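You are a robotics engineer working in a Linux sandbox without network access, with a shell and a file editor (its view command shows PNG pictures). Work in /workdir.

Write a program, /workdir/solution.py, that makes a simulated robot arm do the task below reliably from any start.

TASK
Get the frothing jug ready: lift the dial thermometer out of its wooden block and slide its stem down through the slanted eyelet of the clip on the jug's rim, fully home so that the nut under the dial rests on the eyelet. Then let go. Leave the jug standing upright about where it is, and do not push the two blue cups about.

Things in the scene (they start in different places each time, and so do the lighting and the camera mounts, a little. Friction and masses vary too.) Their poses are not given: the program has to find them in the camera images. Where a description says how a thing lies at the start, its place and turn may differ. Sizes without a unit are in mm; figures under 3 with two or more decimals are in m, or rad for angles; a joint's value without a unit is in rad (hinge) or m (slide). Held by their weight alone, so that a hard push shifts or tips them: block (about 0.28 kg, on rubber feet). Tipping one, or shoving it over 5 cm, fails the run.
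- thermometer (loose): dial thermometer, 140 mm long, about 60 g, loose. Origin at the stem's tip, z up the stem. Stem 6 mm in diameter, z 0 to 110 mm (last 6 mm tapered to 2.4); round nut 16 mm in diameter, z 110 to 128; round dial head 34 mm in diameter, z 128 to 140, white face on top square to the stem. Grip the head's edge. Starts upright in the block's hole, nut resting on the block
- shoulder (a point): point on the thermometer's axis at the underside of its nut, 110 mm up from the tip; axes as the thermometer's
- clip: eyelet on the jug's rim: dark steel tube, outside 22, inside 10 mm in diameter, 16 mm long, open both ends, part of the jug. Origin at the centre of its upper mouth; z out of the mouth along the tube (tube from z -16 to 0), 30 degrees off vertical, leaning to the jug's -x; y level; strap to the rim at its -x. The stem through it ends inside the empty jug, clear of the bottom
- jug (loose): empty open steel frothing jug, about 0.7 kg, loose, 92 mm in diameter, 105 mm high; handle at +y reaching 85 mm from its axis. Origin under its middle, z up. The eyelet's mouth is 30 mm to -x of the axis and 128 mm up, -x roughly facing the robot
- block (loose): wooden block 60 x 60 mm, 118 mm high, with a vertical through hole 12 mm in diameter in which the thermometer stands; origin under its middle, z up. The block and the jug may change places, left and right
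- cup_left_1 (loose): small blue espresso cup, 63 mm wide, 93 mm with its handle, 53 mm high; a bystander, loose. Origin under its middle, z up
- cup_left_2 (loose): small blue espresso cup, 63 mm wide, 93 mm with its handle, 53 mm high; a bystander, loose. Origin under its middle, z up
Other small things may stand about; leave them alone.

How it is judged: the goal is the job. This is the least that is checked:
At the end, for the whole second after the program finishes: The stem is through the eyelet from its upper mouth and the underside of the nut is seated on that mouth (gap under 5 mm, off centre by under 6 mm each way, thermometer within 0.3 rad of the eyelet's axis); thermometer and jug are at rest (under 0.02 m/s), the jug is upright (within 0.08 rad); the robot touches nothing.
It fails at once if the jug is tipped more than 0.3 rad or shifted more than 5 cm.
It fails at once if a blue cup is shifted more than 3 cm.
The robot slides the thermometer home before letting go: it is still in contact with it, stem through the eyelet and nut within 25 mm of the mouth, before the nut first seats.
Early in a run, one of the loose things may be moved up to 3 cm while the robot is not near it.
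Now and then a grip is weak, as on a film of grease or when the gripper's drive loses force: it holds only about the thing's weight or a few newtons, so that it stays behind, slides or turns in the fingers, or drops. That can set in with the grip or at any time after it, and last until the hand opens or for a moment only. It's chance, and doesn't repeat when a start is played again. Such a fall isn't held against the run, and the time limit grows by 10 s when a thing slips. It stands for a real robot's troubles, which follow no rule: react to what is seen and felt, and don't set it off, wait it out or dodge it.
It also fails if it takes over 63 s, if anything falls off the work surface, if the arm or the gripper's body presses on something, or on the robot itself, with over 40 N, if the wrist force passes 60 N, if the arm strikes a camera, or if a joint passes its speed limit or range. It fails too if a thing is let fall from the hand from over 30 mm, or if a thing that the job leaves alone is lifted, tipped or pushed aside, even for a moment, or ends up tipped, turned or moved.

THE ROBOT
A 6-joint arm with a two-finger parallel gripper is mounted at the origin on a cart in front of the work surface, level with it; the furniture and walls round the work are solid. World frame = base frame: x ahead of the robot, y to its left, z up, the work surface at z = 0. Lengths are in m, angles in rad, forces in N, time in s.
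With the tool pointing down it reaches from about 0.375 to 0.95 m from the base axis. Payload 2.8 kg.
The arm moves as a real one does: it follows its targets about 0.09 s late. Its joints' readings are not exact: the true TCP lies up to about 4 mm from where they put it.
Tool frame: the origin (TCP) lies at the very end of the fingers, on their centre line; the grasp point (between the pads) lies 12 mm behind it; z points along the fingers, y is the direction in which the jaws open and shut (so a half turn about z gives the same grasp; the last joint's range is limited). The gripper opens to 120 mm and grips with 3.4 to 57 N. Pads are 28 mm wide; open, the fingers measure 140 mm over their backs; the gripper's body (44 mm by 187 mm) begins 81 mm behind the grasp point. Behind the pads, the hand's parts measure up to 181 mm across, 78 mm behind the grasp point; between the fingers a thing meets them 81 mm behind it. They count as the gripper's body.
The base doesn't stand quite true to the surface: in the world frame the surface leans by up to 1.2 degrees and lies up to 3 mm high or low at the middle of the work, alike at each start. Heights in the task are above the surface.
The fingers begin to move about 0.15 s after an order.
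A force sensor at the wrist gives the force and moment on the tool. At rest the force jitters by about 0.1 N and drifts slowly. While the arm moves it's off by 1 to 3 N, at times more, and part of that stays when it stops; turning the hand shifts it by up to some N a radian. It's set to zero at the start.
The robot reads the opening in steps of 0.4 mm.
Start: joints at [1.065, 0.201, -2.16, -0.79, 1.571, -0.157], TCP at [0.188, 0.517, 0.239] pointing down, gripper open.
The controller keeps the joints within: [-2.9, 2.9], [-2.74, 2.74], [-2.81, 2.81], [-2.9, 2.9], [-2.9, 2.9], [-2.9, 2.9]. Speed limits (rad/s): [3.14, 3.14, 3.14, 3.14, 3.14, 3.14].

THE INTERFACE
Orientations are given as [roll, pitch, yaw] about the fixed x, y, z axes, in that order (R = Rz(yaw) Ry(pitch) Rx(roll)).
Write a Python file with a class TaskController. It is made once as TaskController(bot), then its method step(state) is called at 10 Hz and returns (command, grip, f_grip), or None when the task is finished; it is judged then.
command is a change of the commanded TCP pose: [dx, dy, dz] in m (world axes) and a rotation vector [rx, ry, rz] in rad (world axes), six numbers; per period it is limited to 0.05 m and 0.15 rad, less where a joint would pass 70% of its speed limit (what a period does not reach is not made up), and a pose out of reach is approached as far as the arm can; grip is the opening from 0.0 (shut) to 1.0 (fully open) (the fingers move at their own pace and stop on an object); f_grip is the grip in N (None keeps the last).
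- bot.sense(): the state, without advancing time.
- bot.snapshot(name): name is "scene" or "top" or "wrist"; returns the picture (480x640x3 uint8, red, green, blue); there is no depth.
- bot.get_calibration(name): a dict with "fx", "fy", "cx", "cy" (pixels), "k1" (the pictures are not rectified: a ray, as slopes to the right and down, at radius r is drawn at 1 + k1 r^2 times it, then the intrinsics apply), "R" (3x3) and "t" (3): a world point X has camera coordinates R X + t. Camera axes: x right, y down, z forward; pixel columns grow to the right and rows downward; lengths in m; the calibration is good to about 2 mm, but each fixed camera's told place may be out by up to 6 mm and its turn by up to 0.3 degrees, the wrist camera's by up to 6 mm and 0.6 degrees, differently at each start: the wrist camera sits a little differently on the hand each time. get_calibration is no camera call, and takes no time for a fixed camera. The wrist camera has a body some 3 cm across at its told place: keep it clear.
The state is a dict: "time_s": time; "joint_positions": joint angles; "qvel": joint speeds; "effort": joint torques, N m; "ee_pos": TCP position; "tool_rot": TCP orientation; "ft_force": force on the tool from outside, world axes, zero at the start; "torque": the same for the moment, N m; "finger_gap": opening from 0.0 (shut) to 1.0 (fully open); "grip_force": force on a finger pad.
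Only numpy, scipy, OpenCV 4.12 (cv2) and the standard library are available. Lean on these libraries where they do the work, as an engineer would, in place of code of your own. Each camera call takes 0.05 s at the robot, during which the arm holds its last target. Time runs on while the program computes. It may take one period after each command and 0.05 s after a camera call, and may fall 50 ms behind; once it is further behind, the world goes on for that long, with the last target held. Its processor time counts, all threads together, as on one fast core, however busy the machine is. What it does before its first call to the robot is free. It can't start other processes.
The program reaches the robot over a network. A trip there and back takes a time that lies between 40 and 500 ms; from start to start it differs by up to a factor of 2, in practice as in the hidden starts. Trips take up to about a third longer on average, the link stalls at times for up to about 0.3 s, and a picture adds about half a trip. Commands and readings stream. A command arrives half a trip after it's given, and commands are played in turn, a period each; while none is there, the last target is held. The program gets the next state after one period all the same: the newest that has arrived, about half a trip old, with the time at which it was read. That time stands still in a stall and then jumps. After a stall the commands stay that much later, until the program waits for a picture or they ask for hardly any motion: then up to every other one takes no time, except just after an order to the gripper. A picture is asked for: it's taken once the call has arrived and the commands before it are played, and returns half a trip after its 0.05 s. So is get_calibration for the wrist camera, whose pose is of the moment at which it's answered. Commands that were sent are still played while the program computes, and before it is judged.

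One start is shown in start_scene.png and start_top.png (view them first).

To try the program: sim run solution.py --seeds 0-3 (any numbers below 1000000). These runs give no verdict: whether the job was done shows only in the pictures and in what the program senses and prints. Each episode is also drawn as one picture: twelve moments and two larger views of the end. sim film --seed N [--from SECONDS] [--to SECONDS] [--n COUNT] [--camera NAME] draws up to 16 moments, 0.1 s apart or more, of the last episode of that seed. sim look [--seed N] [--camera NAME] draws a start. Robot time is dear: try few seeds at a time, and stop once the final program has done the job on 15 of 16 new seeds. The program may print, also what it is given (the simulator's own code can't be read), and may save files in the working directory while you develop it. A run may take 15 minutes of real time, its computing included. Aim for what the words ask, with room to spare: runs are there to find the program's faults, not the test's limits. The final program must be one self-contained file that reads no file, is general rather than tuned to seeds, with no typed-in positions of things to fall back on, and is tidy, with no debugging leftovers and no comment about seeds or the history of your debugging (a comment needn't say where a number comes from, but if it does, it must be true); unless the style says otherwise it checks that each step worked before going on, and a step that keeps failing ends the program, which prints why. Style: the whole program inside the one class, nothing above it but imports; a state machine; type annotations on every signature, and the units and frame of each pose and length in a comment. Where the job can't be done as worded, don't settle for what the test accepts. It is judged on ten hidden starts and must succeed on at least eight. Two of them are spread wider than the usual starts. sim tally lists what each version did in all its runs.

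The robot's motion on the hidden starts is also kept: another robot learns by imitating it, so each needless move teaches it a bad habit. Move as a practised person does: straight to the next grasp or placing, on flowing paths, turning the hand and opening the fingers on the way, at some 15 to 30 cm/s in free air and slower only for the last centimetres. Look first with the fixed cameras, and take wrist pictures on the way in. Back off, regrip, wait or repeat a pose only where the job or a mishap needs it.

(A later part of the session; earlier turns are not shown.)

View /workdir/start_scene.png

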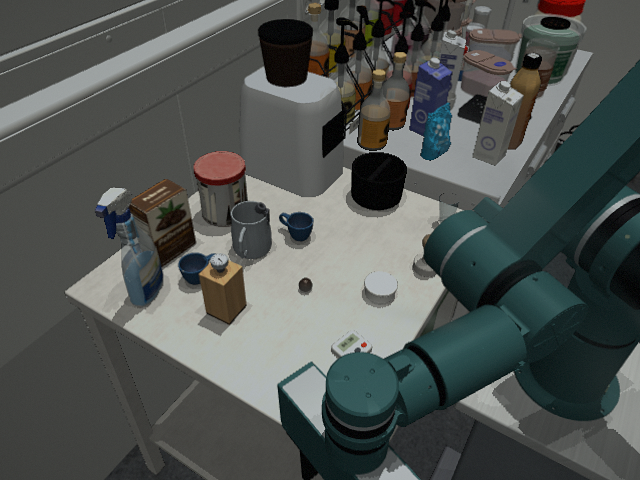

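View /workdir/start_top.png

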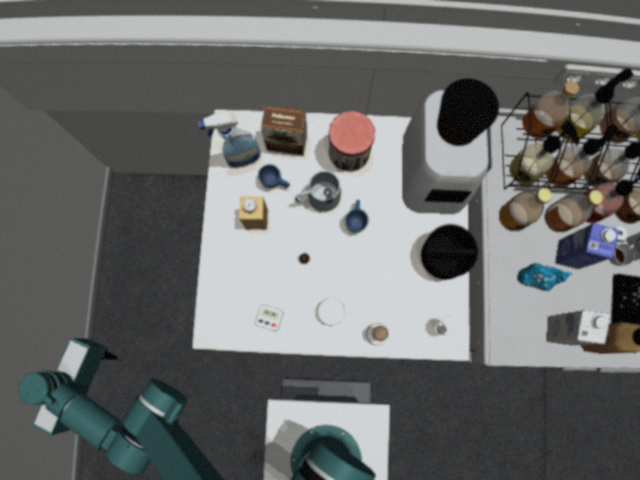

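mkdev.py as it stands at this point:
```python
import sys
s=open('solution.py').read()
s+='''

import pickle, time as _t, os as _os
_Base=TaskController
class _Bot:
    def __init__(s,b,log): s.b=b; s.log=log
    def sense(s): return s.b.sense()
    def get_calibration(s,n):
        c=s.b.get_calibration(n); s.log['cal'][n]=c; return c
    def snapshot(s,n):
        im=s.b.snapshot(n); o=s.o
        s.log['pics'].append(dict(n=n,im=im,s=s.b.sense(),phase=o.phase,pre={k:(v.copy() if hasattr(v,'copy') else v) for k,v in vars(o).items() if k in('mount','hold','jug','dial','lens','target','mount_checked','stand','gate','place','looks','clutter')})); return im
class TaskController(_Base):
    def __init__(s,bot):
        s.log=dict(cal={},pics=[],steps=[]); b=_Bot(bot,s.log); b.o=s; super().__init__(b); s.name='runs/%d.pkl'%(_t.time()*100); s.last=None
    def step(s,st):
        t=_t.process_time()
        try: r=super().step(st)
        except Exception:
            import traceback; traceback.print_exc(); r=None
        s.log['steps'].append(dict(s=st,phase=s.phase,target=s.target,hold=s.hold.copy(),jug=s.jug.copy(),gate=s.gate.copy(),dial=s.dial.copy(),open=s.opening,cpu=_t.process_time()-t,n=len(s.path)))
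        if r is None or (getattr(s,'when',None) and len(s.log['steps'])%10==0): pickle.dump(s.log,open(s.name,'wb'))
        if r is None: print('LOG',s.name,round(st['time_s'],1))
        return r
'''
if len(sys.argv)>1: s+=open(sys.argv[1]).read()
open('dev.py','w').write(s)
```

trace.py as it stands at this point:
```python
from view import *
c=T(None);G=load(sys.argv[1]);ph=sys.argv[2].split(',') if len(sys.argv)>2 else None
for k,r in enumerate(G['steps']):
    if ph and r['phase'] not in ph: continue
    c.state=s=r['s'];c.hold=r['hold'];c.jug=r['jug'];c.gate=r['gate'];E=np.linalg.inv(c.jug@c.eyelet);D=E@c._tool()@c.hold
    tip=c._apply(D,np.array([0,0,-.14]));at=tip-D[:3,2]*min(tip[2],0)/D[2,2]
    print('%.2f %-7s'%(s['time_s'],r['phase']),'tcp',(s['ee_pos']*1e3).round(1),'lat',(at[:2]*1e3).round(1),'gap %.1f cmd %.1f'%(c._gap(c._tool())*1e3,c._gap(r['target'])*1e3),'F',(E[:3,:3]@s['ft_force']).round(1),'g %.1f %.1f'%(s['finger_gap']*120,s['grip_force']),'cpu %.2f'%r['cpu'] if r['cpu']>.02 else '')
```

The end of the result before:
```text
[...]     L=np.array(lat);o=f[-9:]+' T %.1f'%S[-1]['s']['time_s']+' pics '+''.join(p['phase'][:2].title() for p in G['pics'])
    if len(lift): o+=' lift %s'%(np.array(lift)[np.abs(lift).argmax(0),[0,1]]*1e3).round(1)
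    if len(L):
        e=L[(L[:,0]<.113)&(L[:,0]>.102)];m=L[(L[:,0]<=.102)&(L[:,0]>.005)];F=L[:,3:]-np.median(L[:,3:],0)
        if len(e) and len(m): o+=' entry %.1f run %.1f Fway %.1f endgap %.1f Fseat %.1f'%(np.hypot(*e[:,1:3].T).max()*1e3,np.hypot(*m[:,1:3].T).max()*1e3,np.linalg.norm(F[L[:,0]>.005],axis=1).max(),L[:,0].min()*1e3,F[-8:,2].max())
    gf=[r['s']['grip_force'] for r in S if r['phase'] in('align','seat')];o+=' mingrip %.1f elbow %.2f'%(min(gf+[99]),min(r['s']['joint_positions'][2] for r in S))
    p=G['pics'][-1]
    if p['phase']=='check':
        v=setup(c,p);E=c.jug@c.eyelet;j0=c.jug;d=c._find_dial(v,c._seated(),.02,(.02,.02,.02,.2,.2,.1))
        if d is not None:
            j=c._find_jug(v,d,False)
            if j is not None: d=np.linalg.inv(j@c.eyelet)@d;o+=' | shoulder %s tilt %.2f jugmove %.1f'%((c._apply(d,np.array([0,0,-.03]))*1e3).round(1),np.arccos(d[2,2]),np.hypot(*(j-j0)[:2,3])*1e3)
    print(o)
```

```bash
cd /workdir && mkdir -p old && mv runs/* old/ 2>/dev/null; rm -rf d/lock*; sed -e "s/s.when=13/s.when=9/" -e "s/^MODES=.*/MODES=['slide']/" -e "s/s.when+3/s.when+4/" inj.py > inj2.py && python3 mkdev.py inj2.py && sim run dev.py --seeds 11 && python3 summ.py runs/*
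```

```text
seed 11: ran (18.1 s, 0.25 s of it while the program computed)
  peaks (forces smoothed over 0.04 s; joint_speed as a share of its limit): {'wrist_N': 27.46, 'joint_speed': 0.24}
  printed:
    MODE slide
    10.2 s: the stem did not go in.
    The thermometer rests in the eyelet.
    LOG runs/179921729720.pkl 16.6
seed 11 drawn, picture: /workdir/pics/film_29_11.png
1 run
29720.pkl T 16.6 pics SuSuSiAlAlAlAlCoCh lift [-2.4  0.4] entry 1.5 run 5.4 Fway 2.2 endgap -0.3 Fseat 4.4 mingrip 0.0 elbow -2.58 | shoulder [-2.6 -0.5  0.1] tilt 0.01 jugmove 1.2
```

```bash
cd /workdir && python3 trace.py runs/* | tail -105
```

View /workdir/pics/film_29_11.png

```text
5.16 align   tcp [472.7 288.6 197.1] lat [-258.2  359.9] gap 179.1 cmd 227.9 F [-0.8  1.3  0.4] g 33.3 15.0 
5.26 align   tcp [472.7 288.6 216.6] lat [-248.4  359.9] gap 195.9 cmd 243.4 F [ 1.2 -0.4  0.7] g 33.3 15.0 
5.36 align   tcp [472.8 288.6 236. ] lat [-238.7  360. ] gap 212.8 cmd 251.1 F [-0.7  1.4 -0.1] g 33.3 15.0 
5.46 align   tcp [472.3 288.2 255.3] lat [-229.   359.6] gap 229.5 cmd 251.0 F [-0.8  1.4 -0.5] g 33.3 15.0 
5.56 align   tcp [471.4 283.3 272.1] lat [-217.2  356.1] gap 242.8 cmd 246.6 F [-0.3  2.   1.2] g 33.3 15.0 
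5.66 align   tcp [470.4 271.8 284.9] lat [-202.5  348.7] gap 250.4 cmd 241.9 F [-0.2  2.6  0.1] g 33.3 15.0 
5.76 align   tcp [461.7 252.  286.7] lat [-192.8  328.5] gap 248.3 cmd 237.1 F [ 0.6 -1.8 -0.5] g 33.3 15.0 
5.86 align   tcp [453.9 229.1 287.6] lat [-179.9  307.6] gap 244.1 cmd 232.2 F [1.6 0.1 1.1] g 33.3 15.0 
5.96 align   tcp [446.4 205.5 288.6] lat [-166.2  286.5] gap 239.7 cmd 227.2 F [-0.2  0.4 -0.4] g 33.3 15.0 
6.06 align   tcp [438.9 182.1 289.4] lat [-152.6  265.5] gap 235.0 cmd 222.2 F [-0.5  0.6  0.7] g 33.3 15.0 
6.16 align   tcp [431.6 158.9 290. ] lat [-138.9  244.5] gap 230.3 cmd 217.0 F [ 1.2  1.  -0.1] g 33.3 15.0 
6.26 align   tcp [424.5 135.8 290.4] lat [-125.4  223.5] gap 225.4 cmd 211.7 F [-0.2  0.8 -0.8] g 33.3 15.0 
6.36 align   tcp [417.4 112.9 290.7] lat [-111.8  202.5] gap 220.5 cmd 206.3 F [ 0.4 -0.7 -0.5] g 33.3 15.0 
6.46 align   tcp [410.5  90.1 290.9] lat [-98.2 181.5] gap 215.4 cmd 200.7 F [-2.5 -1.4 -1.8] g 33.3 15.0 
6.56 align   tcp [403.8  67.5 291. ] lat [-84.6 160.5] gap 210.1 cmd 195.1 F [-0.3  0.5  0.3] g 33.3 15.0 
6.66 align   tcp [397.3  44.9 291. ] lat [-71.  139.5] gap 204.7 cmd 189.3 F [-2.4  0.9  0.2] g 33.3 15.0 
6.76 align   tcp [390.9  22.5 290.8] lat [-57.5 118.5] gap 199.2 cmd 183.3 F [-1.5  2.5  0.7] g 33.3 15.0 
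6.86 align   tcp [384.7   0.2 290.5] lat [-43.9  97.6] gap 193.6 cmd 177.3 F [-1.1  1.7  0.5] g 33.3 15.0 
6.96 align   tcp [378.7 -22.1 290.1] lat [-30.3  76.6] gap 187.7 cmd 172.0 F [ 1.3  2.3 -0.7] g 33.3 15.0 
7.06 align   tcp [372.9 -44.2 289.6] lat [-16.7  55.7] gap 181.8 cmd 168.3 F [-1.5  0.2  0.5] g 33.3 15.0 
7.16 align   tcp [367.5 -64.9 288.9] lat [-4.2 35.9] gap 176.1 cmd 166.6 F [-2.4  0.1  1.3] g 33.3 15.0 
7.26 align   tcp [363.1 -81.7 288.3] lat [ 5.9 19.8] gap 171.3 cmd 165.0 F [-1.3  1.5  0.3] g 33.3 15.0 
7.36 align   tcp [360.5 -92.4 287.9] lat [12.5  9.6] gap 168.3 cmd 165.0 F [-2.3  0.7 -0.7] g 33.3 15.0 
7.46 align   tcp [359.6 -98.9 288. ] lat [13.3 -0.6] gap 169.6 cmd 165.5 F [-1.1  0.2  0.2] g 33.3 15.0 cpu 0.14
7.81 align   tcp [ 359. -103.  288.] lat [16.3 -4. ] gap 168.3 cmd 157.6 F [-0.8  0.9  0.6] g 33.3 15.0 
7.91 align   tcp [ 359.5 -103.3  288.1] lat [17.3 -3.8] gap 168.2 cmd 145.1 F [-1.   0.1  0.5] g 33.3 15.0 
8.01 align   tcp [ 360.6 -103.9  284.8] lat [17.4 -3.1] gap 164.7 cmd 134.5 F [-0.4  0.6  1.7] g 33.3 15.0 
8.11 align   tcp [ 361.  -104.1  273.2] lat [11.7 -3.1] gap 154.5 cmd 127.1 F [-0.9  0.5  0.6] g 33.3 15.0 
8.21 align   tcp [ 361.7 -104.   259.1] lat [ 4.2 -2.8] gap 142.2 cmd 124.0 F [-1.5  0.2  0.4] g 33.3 15.0 
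8.31 align   tcp [ 364.5 -105.6  250. ] lat [ 2.  -1.7] gap 132.8 cmd 124.0 F [-0.9  1.  -0.1] g 33.3 15.0 
8.41 align   tcp [ 366.8 -106.9  244.7] lat [ 1.4 -0.9] gap 127.0 cmd 124.0 F [-1.2  0.4  0.5] g 33.3 15.0 
8.51 seat    tcp [ 367.7 -107.4  242.6] lat [ 1.1 -1.8] gap 124.1 cmd 120.3 F [-1.5  0.8 -0.1] g 33.3 15.0 cpu 0.09
8.78 seat    tcp [ 368.  -107.5  242.3] lat [ 1.2 -1.7] gap 123.7 cmd 115.7 F [-1.3  0.6  0.9] g 33.3 15.0 
8.88 seat    tcp [ 369.  -108.1  241.6] lat [ 1.9 -1.3] gap 122.5 cmd 111.9 F [0.  0.2 0.8] g 33.3 15.0 
8.98 seat    tcp [ 370.2 -108.8  237.8] lat [ 0.9 -0.9] gap 118.6 cmd 108.4 F [-1.4  0.3  0.2] g 33.3 15.0 
9.08 seat    tcp [ 371.8 -109.7  233.6] lat [ 0.  -0.3] gap 114.0 cmd 104.9 F [-1.2  0.1  0.4] g 33.3 15.0 
9.18 seat    tcp [ 373.3 -110.5  230.3] lat [-0.2  0.4] gap 110.4 cmd 99.8 F [-0.3  0.5  0.6] g 33.3 15.0 
9.28 seat    tcp [ 374.8 -111.4  227.5] lat [-0.2  1. ] gap 107.1 cmd 90.5 F [-0.9  0.8  0.6] g 33.3 15.0 
9.38 seat    tcp [ 376.5 -112.7  224.3] lat [0.1 1.5] gap 103.3 cmd 78.6 F [-1.6  1.2  0.4] g 33.3 15.0 
9.48 seat    tcp [ 379.2 -115.7  219.1] lat [1.  1.4] gap 96.7 cmd 66.7 F [-1.5  1.   0.3] g 33.3 15.0 
9.58 seat    tcp [ 382.7 -119.5  210.3] lat [1.  1.3] gap 86.6 cmd 54.7 F [-0.8 -0.2  0.5] g 33.3 15.0 
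9.68 seat    tcp [ 386.6 -123.9  199.8] lat [0.4 1.1] gap 74.5 cmd 42.8 F [-0.7  0.8 -0.7] g 33.3 15.0 
9.78 seat    tcp [ 391.  -128.5  189.5] lat [0.6 1.1] gap 62.5 cmd 30.8 F [-0.6 -0.2  1.1] g 37.7 0.0 
9.88 seat    tcp [ 394.2 -132.4  178.4] lat [-0.9  0.8] gap 50.3 cmd 18.9 F [-0.2 -1.   1.6] g 39.3 0.0 
9.98 seat    tcp [ 396.8 -135.9  167. ] lat [-3.2  0.2] gap 38.3 cmd 9.9 F [-0.2  1.2  1.6] g 39.7 0.0 
10.08 seat    tcp [ 399.5 -139.5  155.7] lat [-5.2 -0.2] gap 26.2 cmd 5.7 F [-0.2  1.7  1.8] g 39.7 0.0 
10.18 align   tcp [ 403.8 -143.6  146.9] lat [-4.5  0.2] gap 15.6 cmd 9.5 F [ 1.2 -2.  25.2] g 32.5 15.2 
10.28 align   tcp [ 411.2 -149.1  145.3] lat [2.8 1.9] gap 9.7 cmd 18.3 F [ 9.1 -0.3 26.1] g 32.5 15.1 
10.38 align   tcp [ 412.1 -149.7  144. ] lat [3.1 2.1] gap 8.1 cmd 29.7 F [ 7.   1.2 16.1] g 32.9 15.1 
10.48 align   tcp [ 409.  -148.2  144.9] lat [0.6 0.9] gap 10.4 cmd 41.2 F [ 0.2  2.  -0.1] g 32.9 15.0 
10.58 align   tcp [ 405.2 -145.9  152.3] lat [ 0.7 -0.5] gap 19.0 cmd 52.7 F [-0.1  1.4  0.4] g 32.9 15.0 
10.68 align   tcp [ 400.8 -142.3  162.1] lat [ 0.8 -1.2] gap 30.3 cmd 64.1 F [-1.5  1.4  1.9] g 32.9 15.0 
10.78 align   tcp [ 396.7 -138.1  172.1] lat [ 0.9 -1.3] gap 41.9 cmd 75.6 F [-2.6 -0.2 -0.2] g 32.9 15.0 
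10.88 align   tcp [ 392.7 -133.7  182. ] lat [ 0.9 -1.3] gap 53.4 cmd 87.1 F [-2.3  0.6  0.2] g 32.9 15.0 
10.98 align   tcp [ 388.7 -129.4  191.9] lat [ 0.9 -1.3] gap 65.0 cmd 98.6 F [-1.4  1.9 -0.2] g 32.9 15.0 
11.08 align   tcp [ 384.5 -124.9  201.7] lat [ 0.7 -1.3] gap 76.5 cmd 110.0 F [-1.8  0.2  0.5] g 32.9 15.0 
11.18 align   tcp [ 379.5 -120.1  210.8] lat [-0.8 -1.7] gap 87.8 cmd 121.5 F [-2.5  0.5  0.7] g 32.9 15.0 
11.28 align   tcp [ 374.  -114.9  219.1] lat [-3.5 -2.3] gap 98.9 cmd 133.0 F [-0.9  1.7  0.2] g 32.9 15.0 
11.38 align   tcp [ 368.7 -109.8  227.5] lat [-5.8 -2.8] gap 109.8 cmd 142.0 F [-2.   0.3  0.8] g 32.9 15.0 
11.48 align   tcp [ 365.  -105.9  237.7] lat [-5.1 -3.1] gap 121.3 cmd 144.0 F [-2.5  0.6  0.8] g 32.9 15.0 
11.58 align   tcp [ 361.9 -102.3  247.1] lat [-4.2 -3. ] gap 131.8 cmd 144.0 F [-1.7 -0.   0.3] g 32.9 15.0 
11.68 align   tcp [ 361.6 -101.6  254.4] lat [-0.9 -2.9] gap 138.4 cmd 144.0 F [-1.2  0.7 -0.1] g 32.9 15.0 
11.78 align   tcp [ 366.4 -104.4  261.2] lat [ 7.3 -1.3] gap 141.6 cmd 144.0 F [-0.8  1.1  0.1] g 32.9 15.0 
11.88 align   tcp [ 373.2 -108.6  269.5] lat [33.6  2.6] gap 135.5 cmd 135.2 F [0.3 0.3 1.2] g 32.9 15.0 cpu 0.16
12.23 align   tcp [ 373.6 -110.2  269.5] lat [34.1  1.5] gap 134.8 cmd 136.7 F [-1.   0.7  0.7] g 32.9 15.0 
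12.33 align   tcp [ 373.  -110.2  269.3] lat [33.   0.9] gap 134.8 cmd 138.8 F [-1.   0.5  0.2] g 32.9 15.0 
12.43 align   tcp [ 371.9 -109.5  269.4] lat [29.5  0.2] gap 135.4 cmd 140.7 F [-1.4  0.9  0.4] g 32.9 15.0 
12.53 align   tcp [ 370.3 -107.6  270. ] lat [22.9 -0. ] gap 137.1 cmd 140.3 F [-0.7 -1.1  1.2] g 32.9 15.0 
12.63 align   tcp [ 368.7 -105.5  271. ] lat [14.8 -0.3] gap 139.2 cmd 133.8 F [-0.5  0.5  0.4] g 32.9 15.0 
12.73 align   tcp [ 367.6 -104.2  271.5] lat [ 8.  -0.5] gap 140.4 cmd 126.8 F [-0.5  0.5  0.2] g 32.9 15.0 
12.83 align   tcp [ 368.4 -104.6  269.1] lat [ 4.4 -0.3] gap 137.8 cmd 124.0 F [-0.3  1.1  1.2] g 32.9 15.0 
12.93 align   tcp [ 367.5 -104.9  261.1] lat [-2.8 -1.4] gap 131.0 cmd 124.0 F [-2.2 -0.5  0.3] g 32.9 15.0 
13.03 align   tcp [ 371.8 -108.3  258.7] lat [ 1.4 -0.3] gap 126.3 cmd 124.0 F [ 0.8 -0.1  0.5] g 32.9 15.0 
13.13 seat    tcp [ 372.9 -109.1  257.3] lat [ 3.1 -0.2] gap 124.5 cmd 121.1 F [-1.   0.4  0.6] g 32.9 15.0 cpu 0.13
13.41 seat    tcp [ 372.3 -108.5  256.3] lat [ 1.8 -0.1] gap 124.0 cmd 116.6 F [-0.9  0.9  0.4] g 32.9 15.0 
13.51 seat    tcp [ 372.9 -108.8  255.9] lat [2.6 0.2] gap 123.4 cmd 112.8 F [-0.5  0.1  1.4] g 32.9 15.0 
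13.61 seat    tcp [ 373.7 -109.6  252.5] lat [1.7 0.3] gap 119.8 cmd 109.5 F [-1.4  0.3  0.9] g 32.9 15.0 
13.71 seat    tcp [ 374.3 -110.6  247.8] lat [0.  0.1] gap 115.2 cmd 106.1 F [-1.2  0.2  0.3] g 32.9 15.0 
13.81 seat    tcp [ 375.7 -112.1  244.7] lat [0.1 0.2] gap 111.5 cmd 102.2 F [-1.2  0.4  1.1] g 32.9 15.0 
13.91 seat    tcp [ 377.  -113.4  241.8] lat [0.3 0.3] gap 108.1 cmd 95.4 F [-0.2  1.4  0.2] g 32.9 15.0 
14.01 seat    tcp [ 378.3 -114.7  238.9] lat [0.4 0.4] gap 104.6 cmd 84.5 F [-0.5  1.2  1.4] g 32.9 15.0 
14.11 seat    tcp [ 380.4 -116.7  234.9] lat [1.  0.7] gap 99.7 cmd 73.1 F [-1.4  0.6  1.4] g 32.9 15.0 
14.21 seat    tcp [ 383.5 -119.9  227.9] lat [1.2 0.9] gap 91.4 cmd 61.7 F [-0.6 -0.   0.5] g 32.9 15.0 
14.31 seat    tcp [ 387.  -123.8  218.2] lat [0.4 0.9] gap 80.4 cmd 50.3 F [-1.   1.3 -0. ] g 32.9 15.0 
14.41 seat    tcp [ 391.  -128.1  208.3] lat [0.2 1. ] gap 68.9 cmd 39.0 F [-1.3  0.5  0.9] g 32.9 15.0 
14.51 seat    tcp [ 394.9 -132.5  198.5] lat [0.2 1. ] gap 57.5 cmd 27.6 F [ 0.1  0.  -0. ] g 32.9 15.0 
14.61 seat    tcp [ 398.8 -136.9  188.6] lat [0.1 1. ] gap 46.0 cmd 16.3 F [-0.8  1.8  1. ] g 32.9 15.0 
14.71 seat    tcp [ 402.  -140.8  178.2] lat [-1.1  0.7] gap 34.5 cmd 9.0 F [-2.4  1.2  2.1] g 32.9 15.0 
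14.81 seat    tcp [ 404.7 -144.3  167.5] lat [-2.9  0.5] gap 23.0 cmd 5.2 F [-1.6  1.9  1.1] g 32.9 15.0 
14.91 seat    tcp [ 406.5 -146.8  157.9] lat [-5.4  0.3] gap 13.2 cmd 2.7 F [-0.9  2.1  0.3] g 32.9 15.0 
15.01 seat    tcp [ 409.1 -150.1  153.3] lat [-4.  -0.1] gap 7.1 cmd 1.3 F [0.1 1.  0.7] g 32.9 15.0 
15.11 seat    tcp [ 411.1 -152.4  151.4] lat [-2.3 -0.2] gap 4.0 cmd -0.0 F [-0.4  0.9  0.6] g 32.9 15.0 
15.21 seat    tcp [ 412.3 -153.6  150.3] lat [-1.4 -0.2] gap 2.1 cmd -0.0 F [-1.5  0.3  0.4] g 32.9 15.0 
15.31 seat    tcp [ 413.4 -154.5  149.6] lat [-0.5 -0. ] gap 0.8 cmd -0.2 F [-0.9  0.9  0.7] g 32.9 15.0 
15.41 release tcp [ 413.9 -154.9  149.2] lat [-0.9  0.2] gap -0.1 cmd -0.4 F [-0.9  0.1  4. ] g 32.9 15.0 cpu 0.05
15.68 release tcp [ 414.3 -155.1  149.2] lat [-0.5  0.4] gap -0.3 cmd -0.4 F [-0.7  0.6  4.9] g 32.9 15.0 
15.78 release tcp [ 414.4 -155.2  149.2] lat [-0.5  0.4] gap -0.3 cmd -0.4 F [-0.7  0.3  5.1] g 32.9 15.0 
15.88 check   tcp [ 414.2 -155.6  149. ] lat [-0.4  0. ] gap -0.6 cmd 3.0 F [0.1 0.  1.2] g 42.8 0.0 
15.98 check   tcp [ 414.2 -155.5  149. ] lat [-0.4  0. ] gap -0.6 cmd 13.0 F [-0.5  0.8  1.4] g 57.5 0.0 
16.08 check   tcp [ 414.2 -155.5  149. ] lat [-0.4  0.1] gap -0.5 cmd 29.6 F [-0.6  0.8  1.2] g 59.9 0.0 
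16.18 check   tcp [ 412.8 -154.5  153.6] lat [ 0.4 -0.4] gap 4.3 cmd 46.2 F [-1.1  2.   1.1] g 59.9 0.0 
16.28 check   tcp [ 410.2 -152.9  166.3] lat [ 4.6 -1.4] gap 16.7 cmd 56.2 F [ 1.3  0.3 -0. ] g 59.9 0.0 
16.38 check   tcp [ 404.8 -147.4  181.2] lat [ 5.8 -1.9] gap 33.3 cmd 59.6 F [0.1 1.4 0.5] g 59.9 0.0 
16.48 check   tcp [ 400.6 -142.5  194.4] lat [ 7.5 -1.8] gap 48.0 cmd 59.6 F [-0.1 -0.7  2.3] g 59.9 0.0 
16.58 end     tcp [ 397.7 -139.3  201.2] lat [ 7.9 -2.4] gap 56.1 cmd 59.6 F [0.5 0.9 1.3] g 59.9 0.0 cpu 0.07
```

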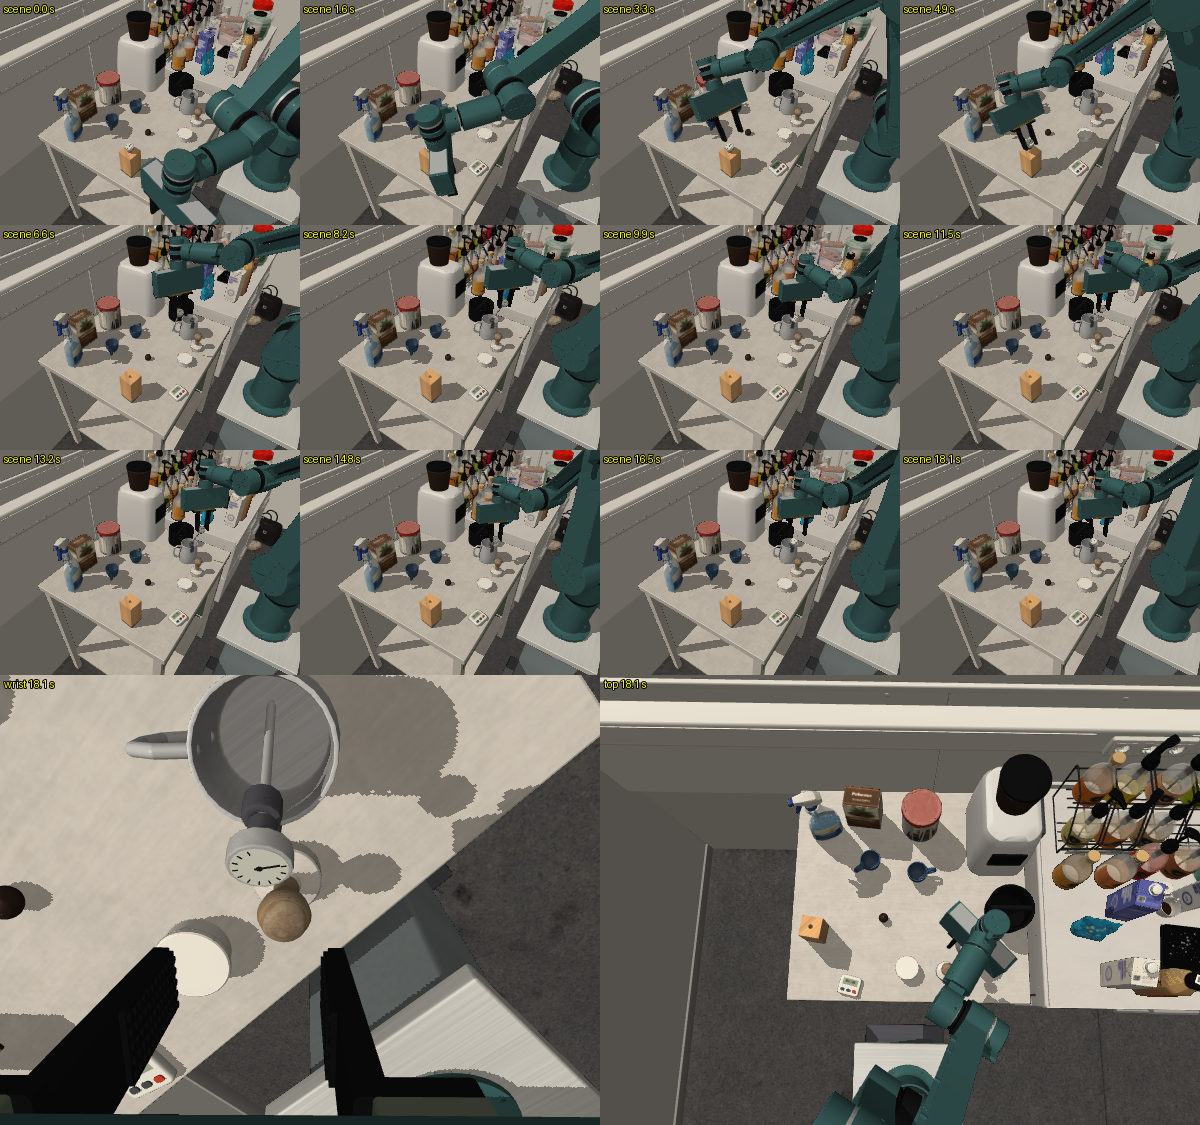

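```bash
cd /workdir && sim run solution.py --seeds 100-105
```

```text
seed 100: ran (12.83 s, 0.17 s of it while the program computed)
  peaks (forces smoothed over 0.04 s; joint_speed as a share of its limit): {'wrist_N': 5.76, 'joint_speed': 0.24}
  printed:
    The thermometer rests in the eyelet.
seed 101: ran (16.38 s, 0.23 s of it while the program computed)
  peaks (forces smoothed over 0.04 s; joint_speed as a share of its limit): {'wrist_N': 14.66, 'joint_speed': 0.34}
  printed:
    9.3 s: the stem did not go in.
    The thermometer rests in the eyelet.
seed 102: ran (13.57 s, 0.21 s of it while the program computed)
  peaks (forces smoothed over 0.04 s; joint_speed as a share of its limit): {'wrist_N': 6.25, 'joint_speed': 0.26}
  printed:
    The thermometer rests in the eyelet.
seed 103: ran (13.32 s, 0.19 s of it while the program computed)
  peaks (forces smoothed over 0.04 s; joint_speed as a share of its limit): {'wrist_N': 5.77, 'joint_speed': 0.33}
  printed:
    The thermometer rests in the eyelet.
seed 104: ran (12.66 s, 0.06 s of it while the program computed)
  peaks (forces smoothed over 0.04 s; joint_speed as a share of its limit): {'wrist_N': 6.02, 'joint_speed': 0.26}
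  printed:
    The thermometer rests in the eyelet.
seed 105: ran (13.13 s, 0.17 s of it while the program computed)
  peaks (forces smoothed over 0.04 s; joint_speed as a share of its limit): {'wrist_N': 6.42, 'joint_speed': 0.37}
  printed:
    The thermometer rests in the eyelet.
seed 100 drawn, picture: /workdir/pics/film_35_100.png
seed 101 drawn, picture: /workdir/pics/film_35_101.png
seed 102 drawn, picture: /workdir/pics/film_35_102.png
seed 103 drawn, picture: /workdir/pics/film_35_103.png
seed 104 drawn, picture: /workdir/pics/film_35_104.png
seed 105 drawn, picture: /workdir/pics/film_35_105.png
6 run
```

View /workdir/pics/film_35_101.png

```bash
cd /workdir && sim film --seed 101 --from 7.2 --to 10.2 --n 16 --camera wrist; sim tally | tail -2
```

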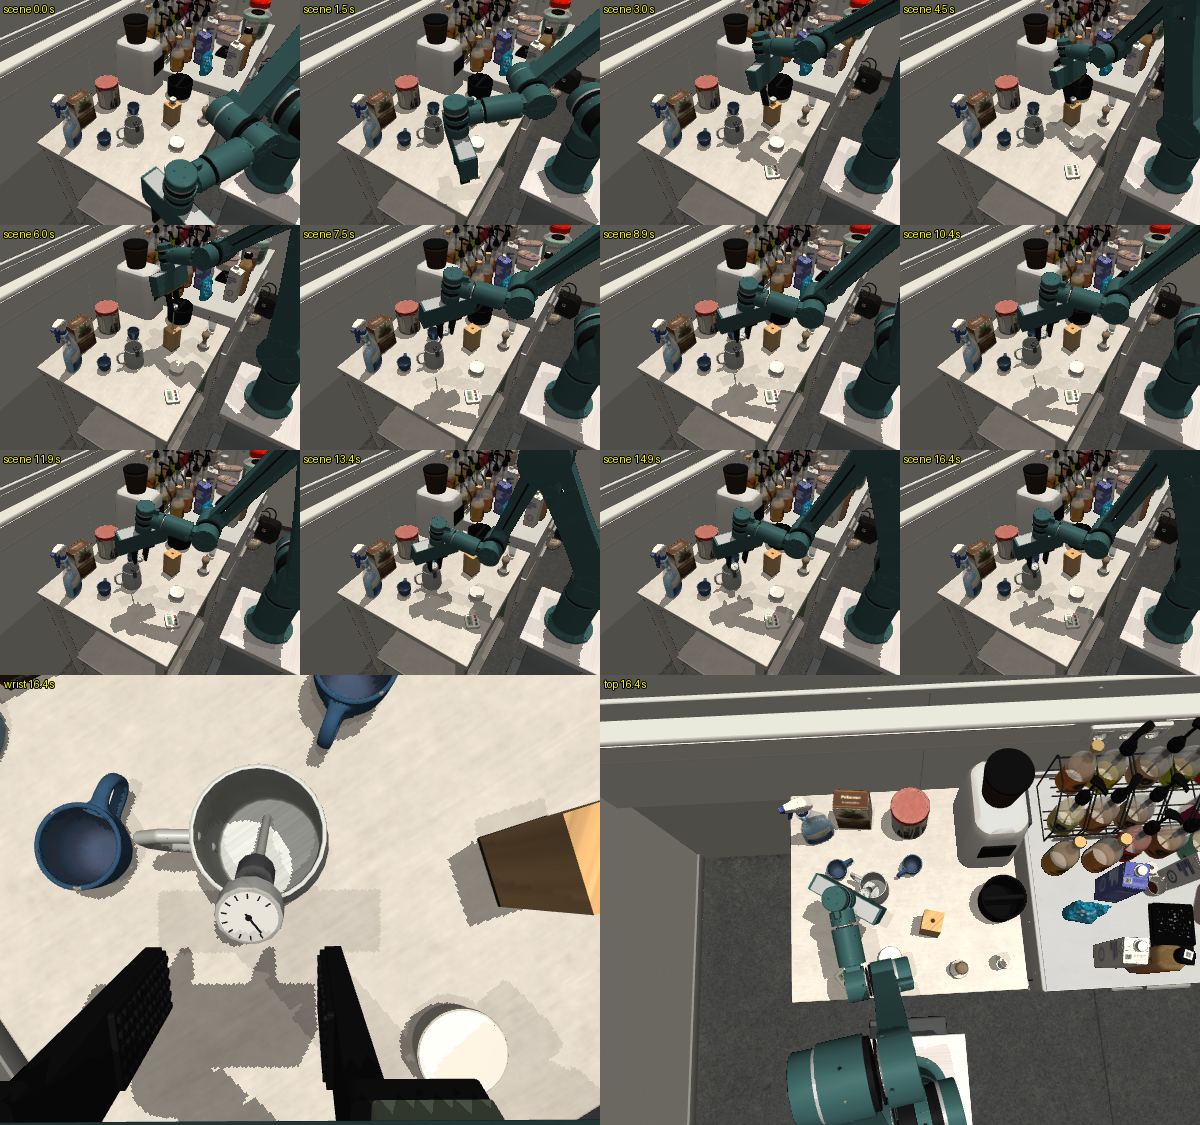

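```text
picture: /workdir/pics/part_0_101.png
version 8, dev.py: 1 runs, on seeds 11; peak wrist force 28 N, highest fall 9 mm, largest shift of a thing to be left alone 10 mm
version 9, solution.py as it stands: 6 runs, on seeds 100-105; peak wrist force 15 N, highest fall 0 mm, largest shift of a thing to be left alone 31 mm
```

View /workdir/pics/part_0_101.png

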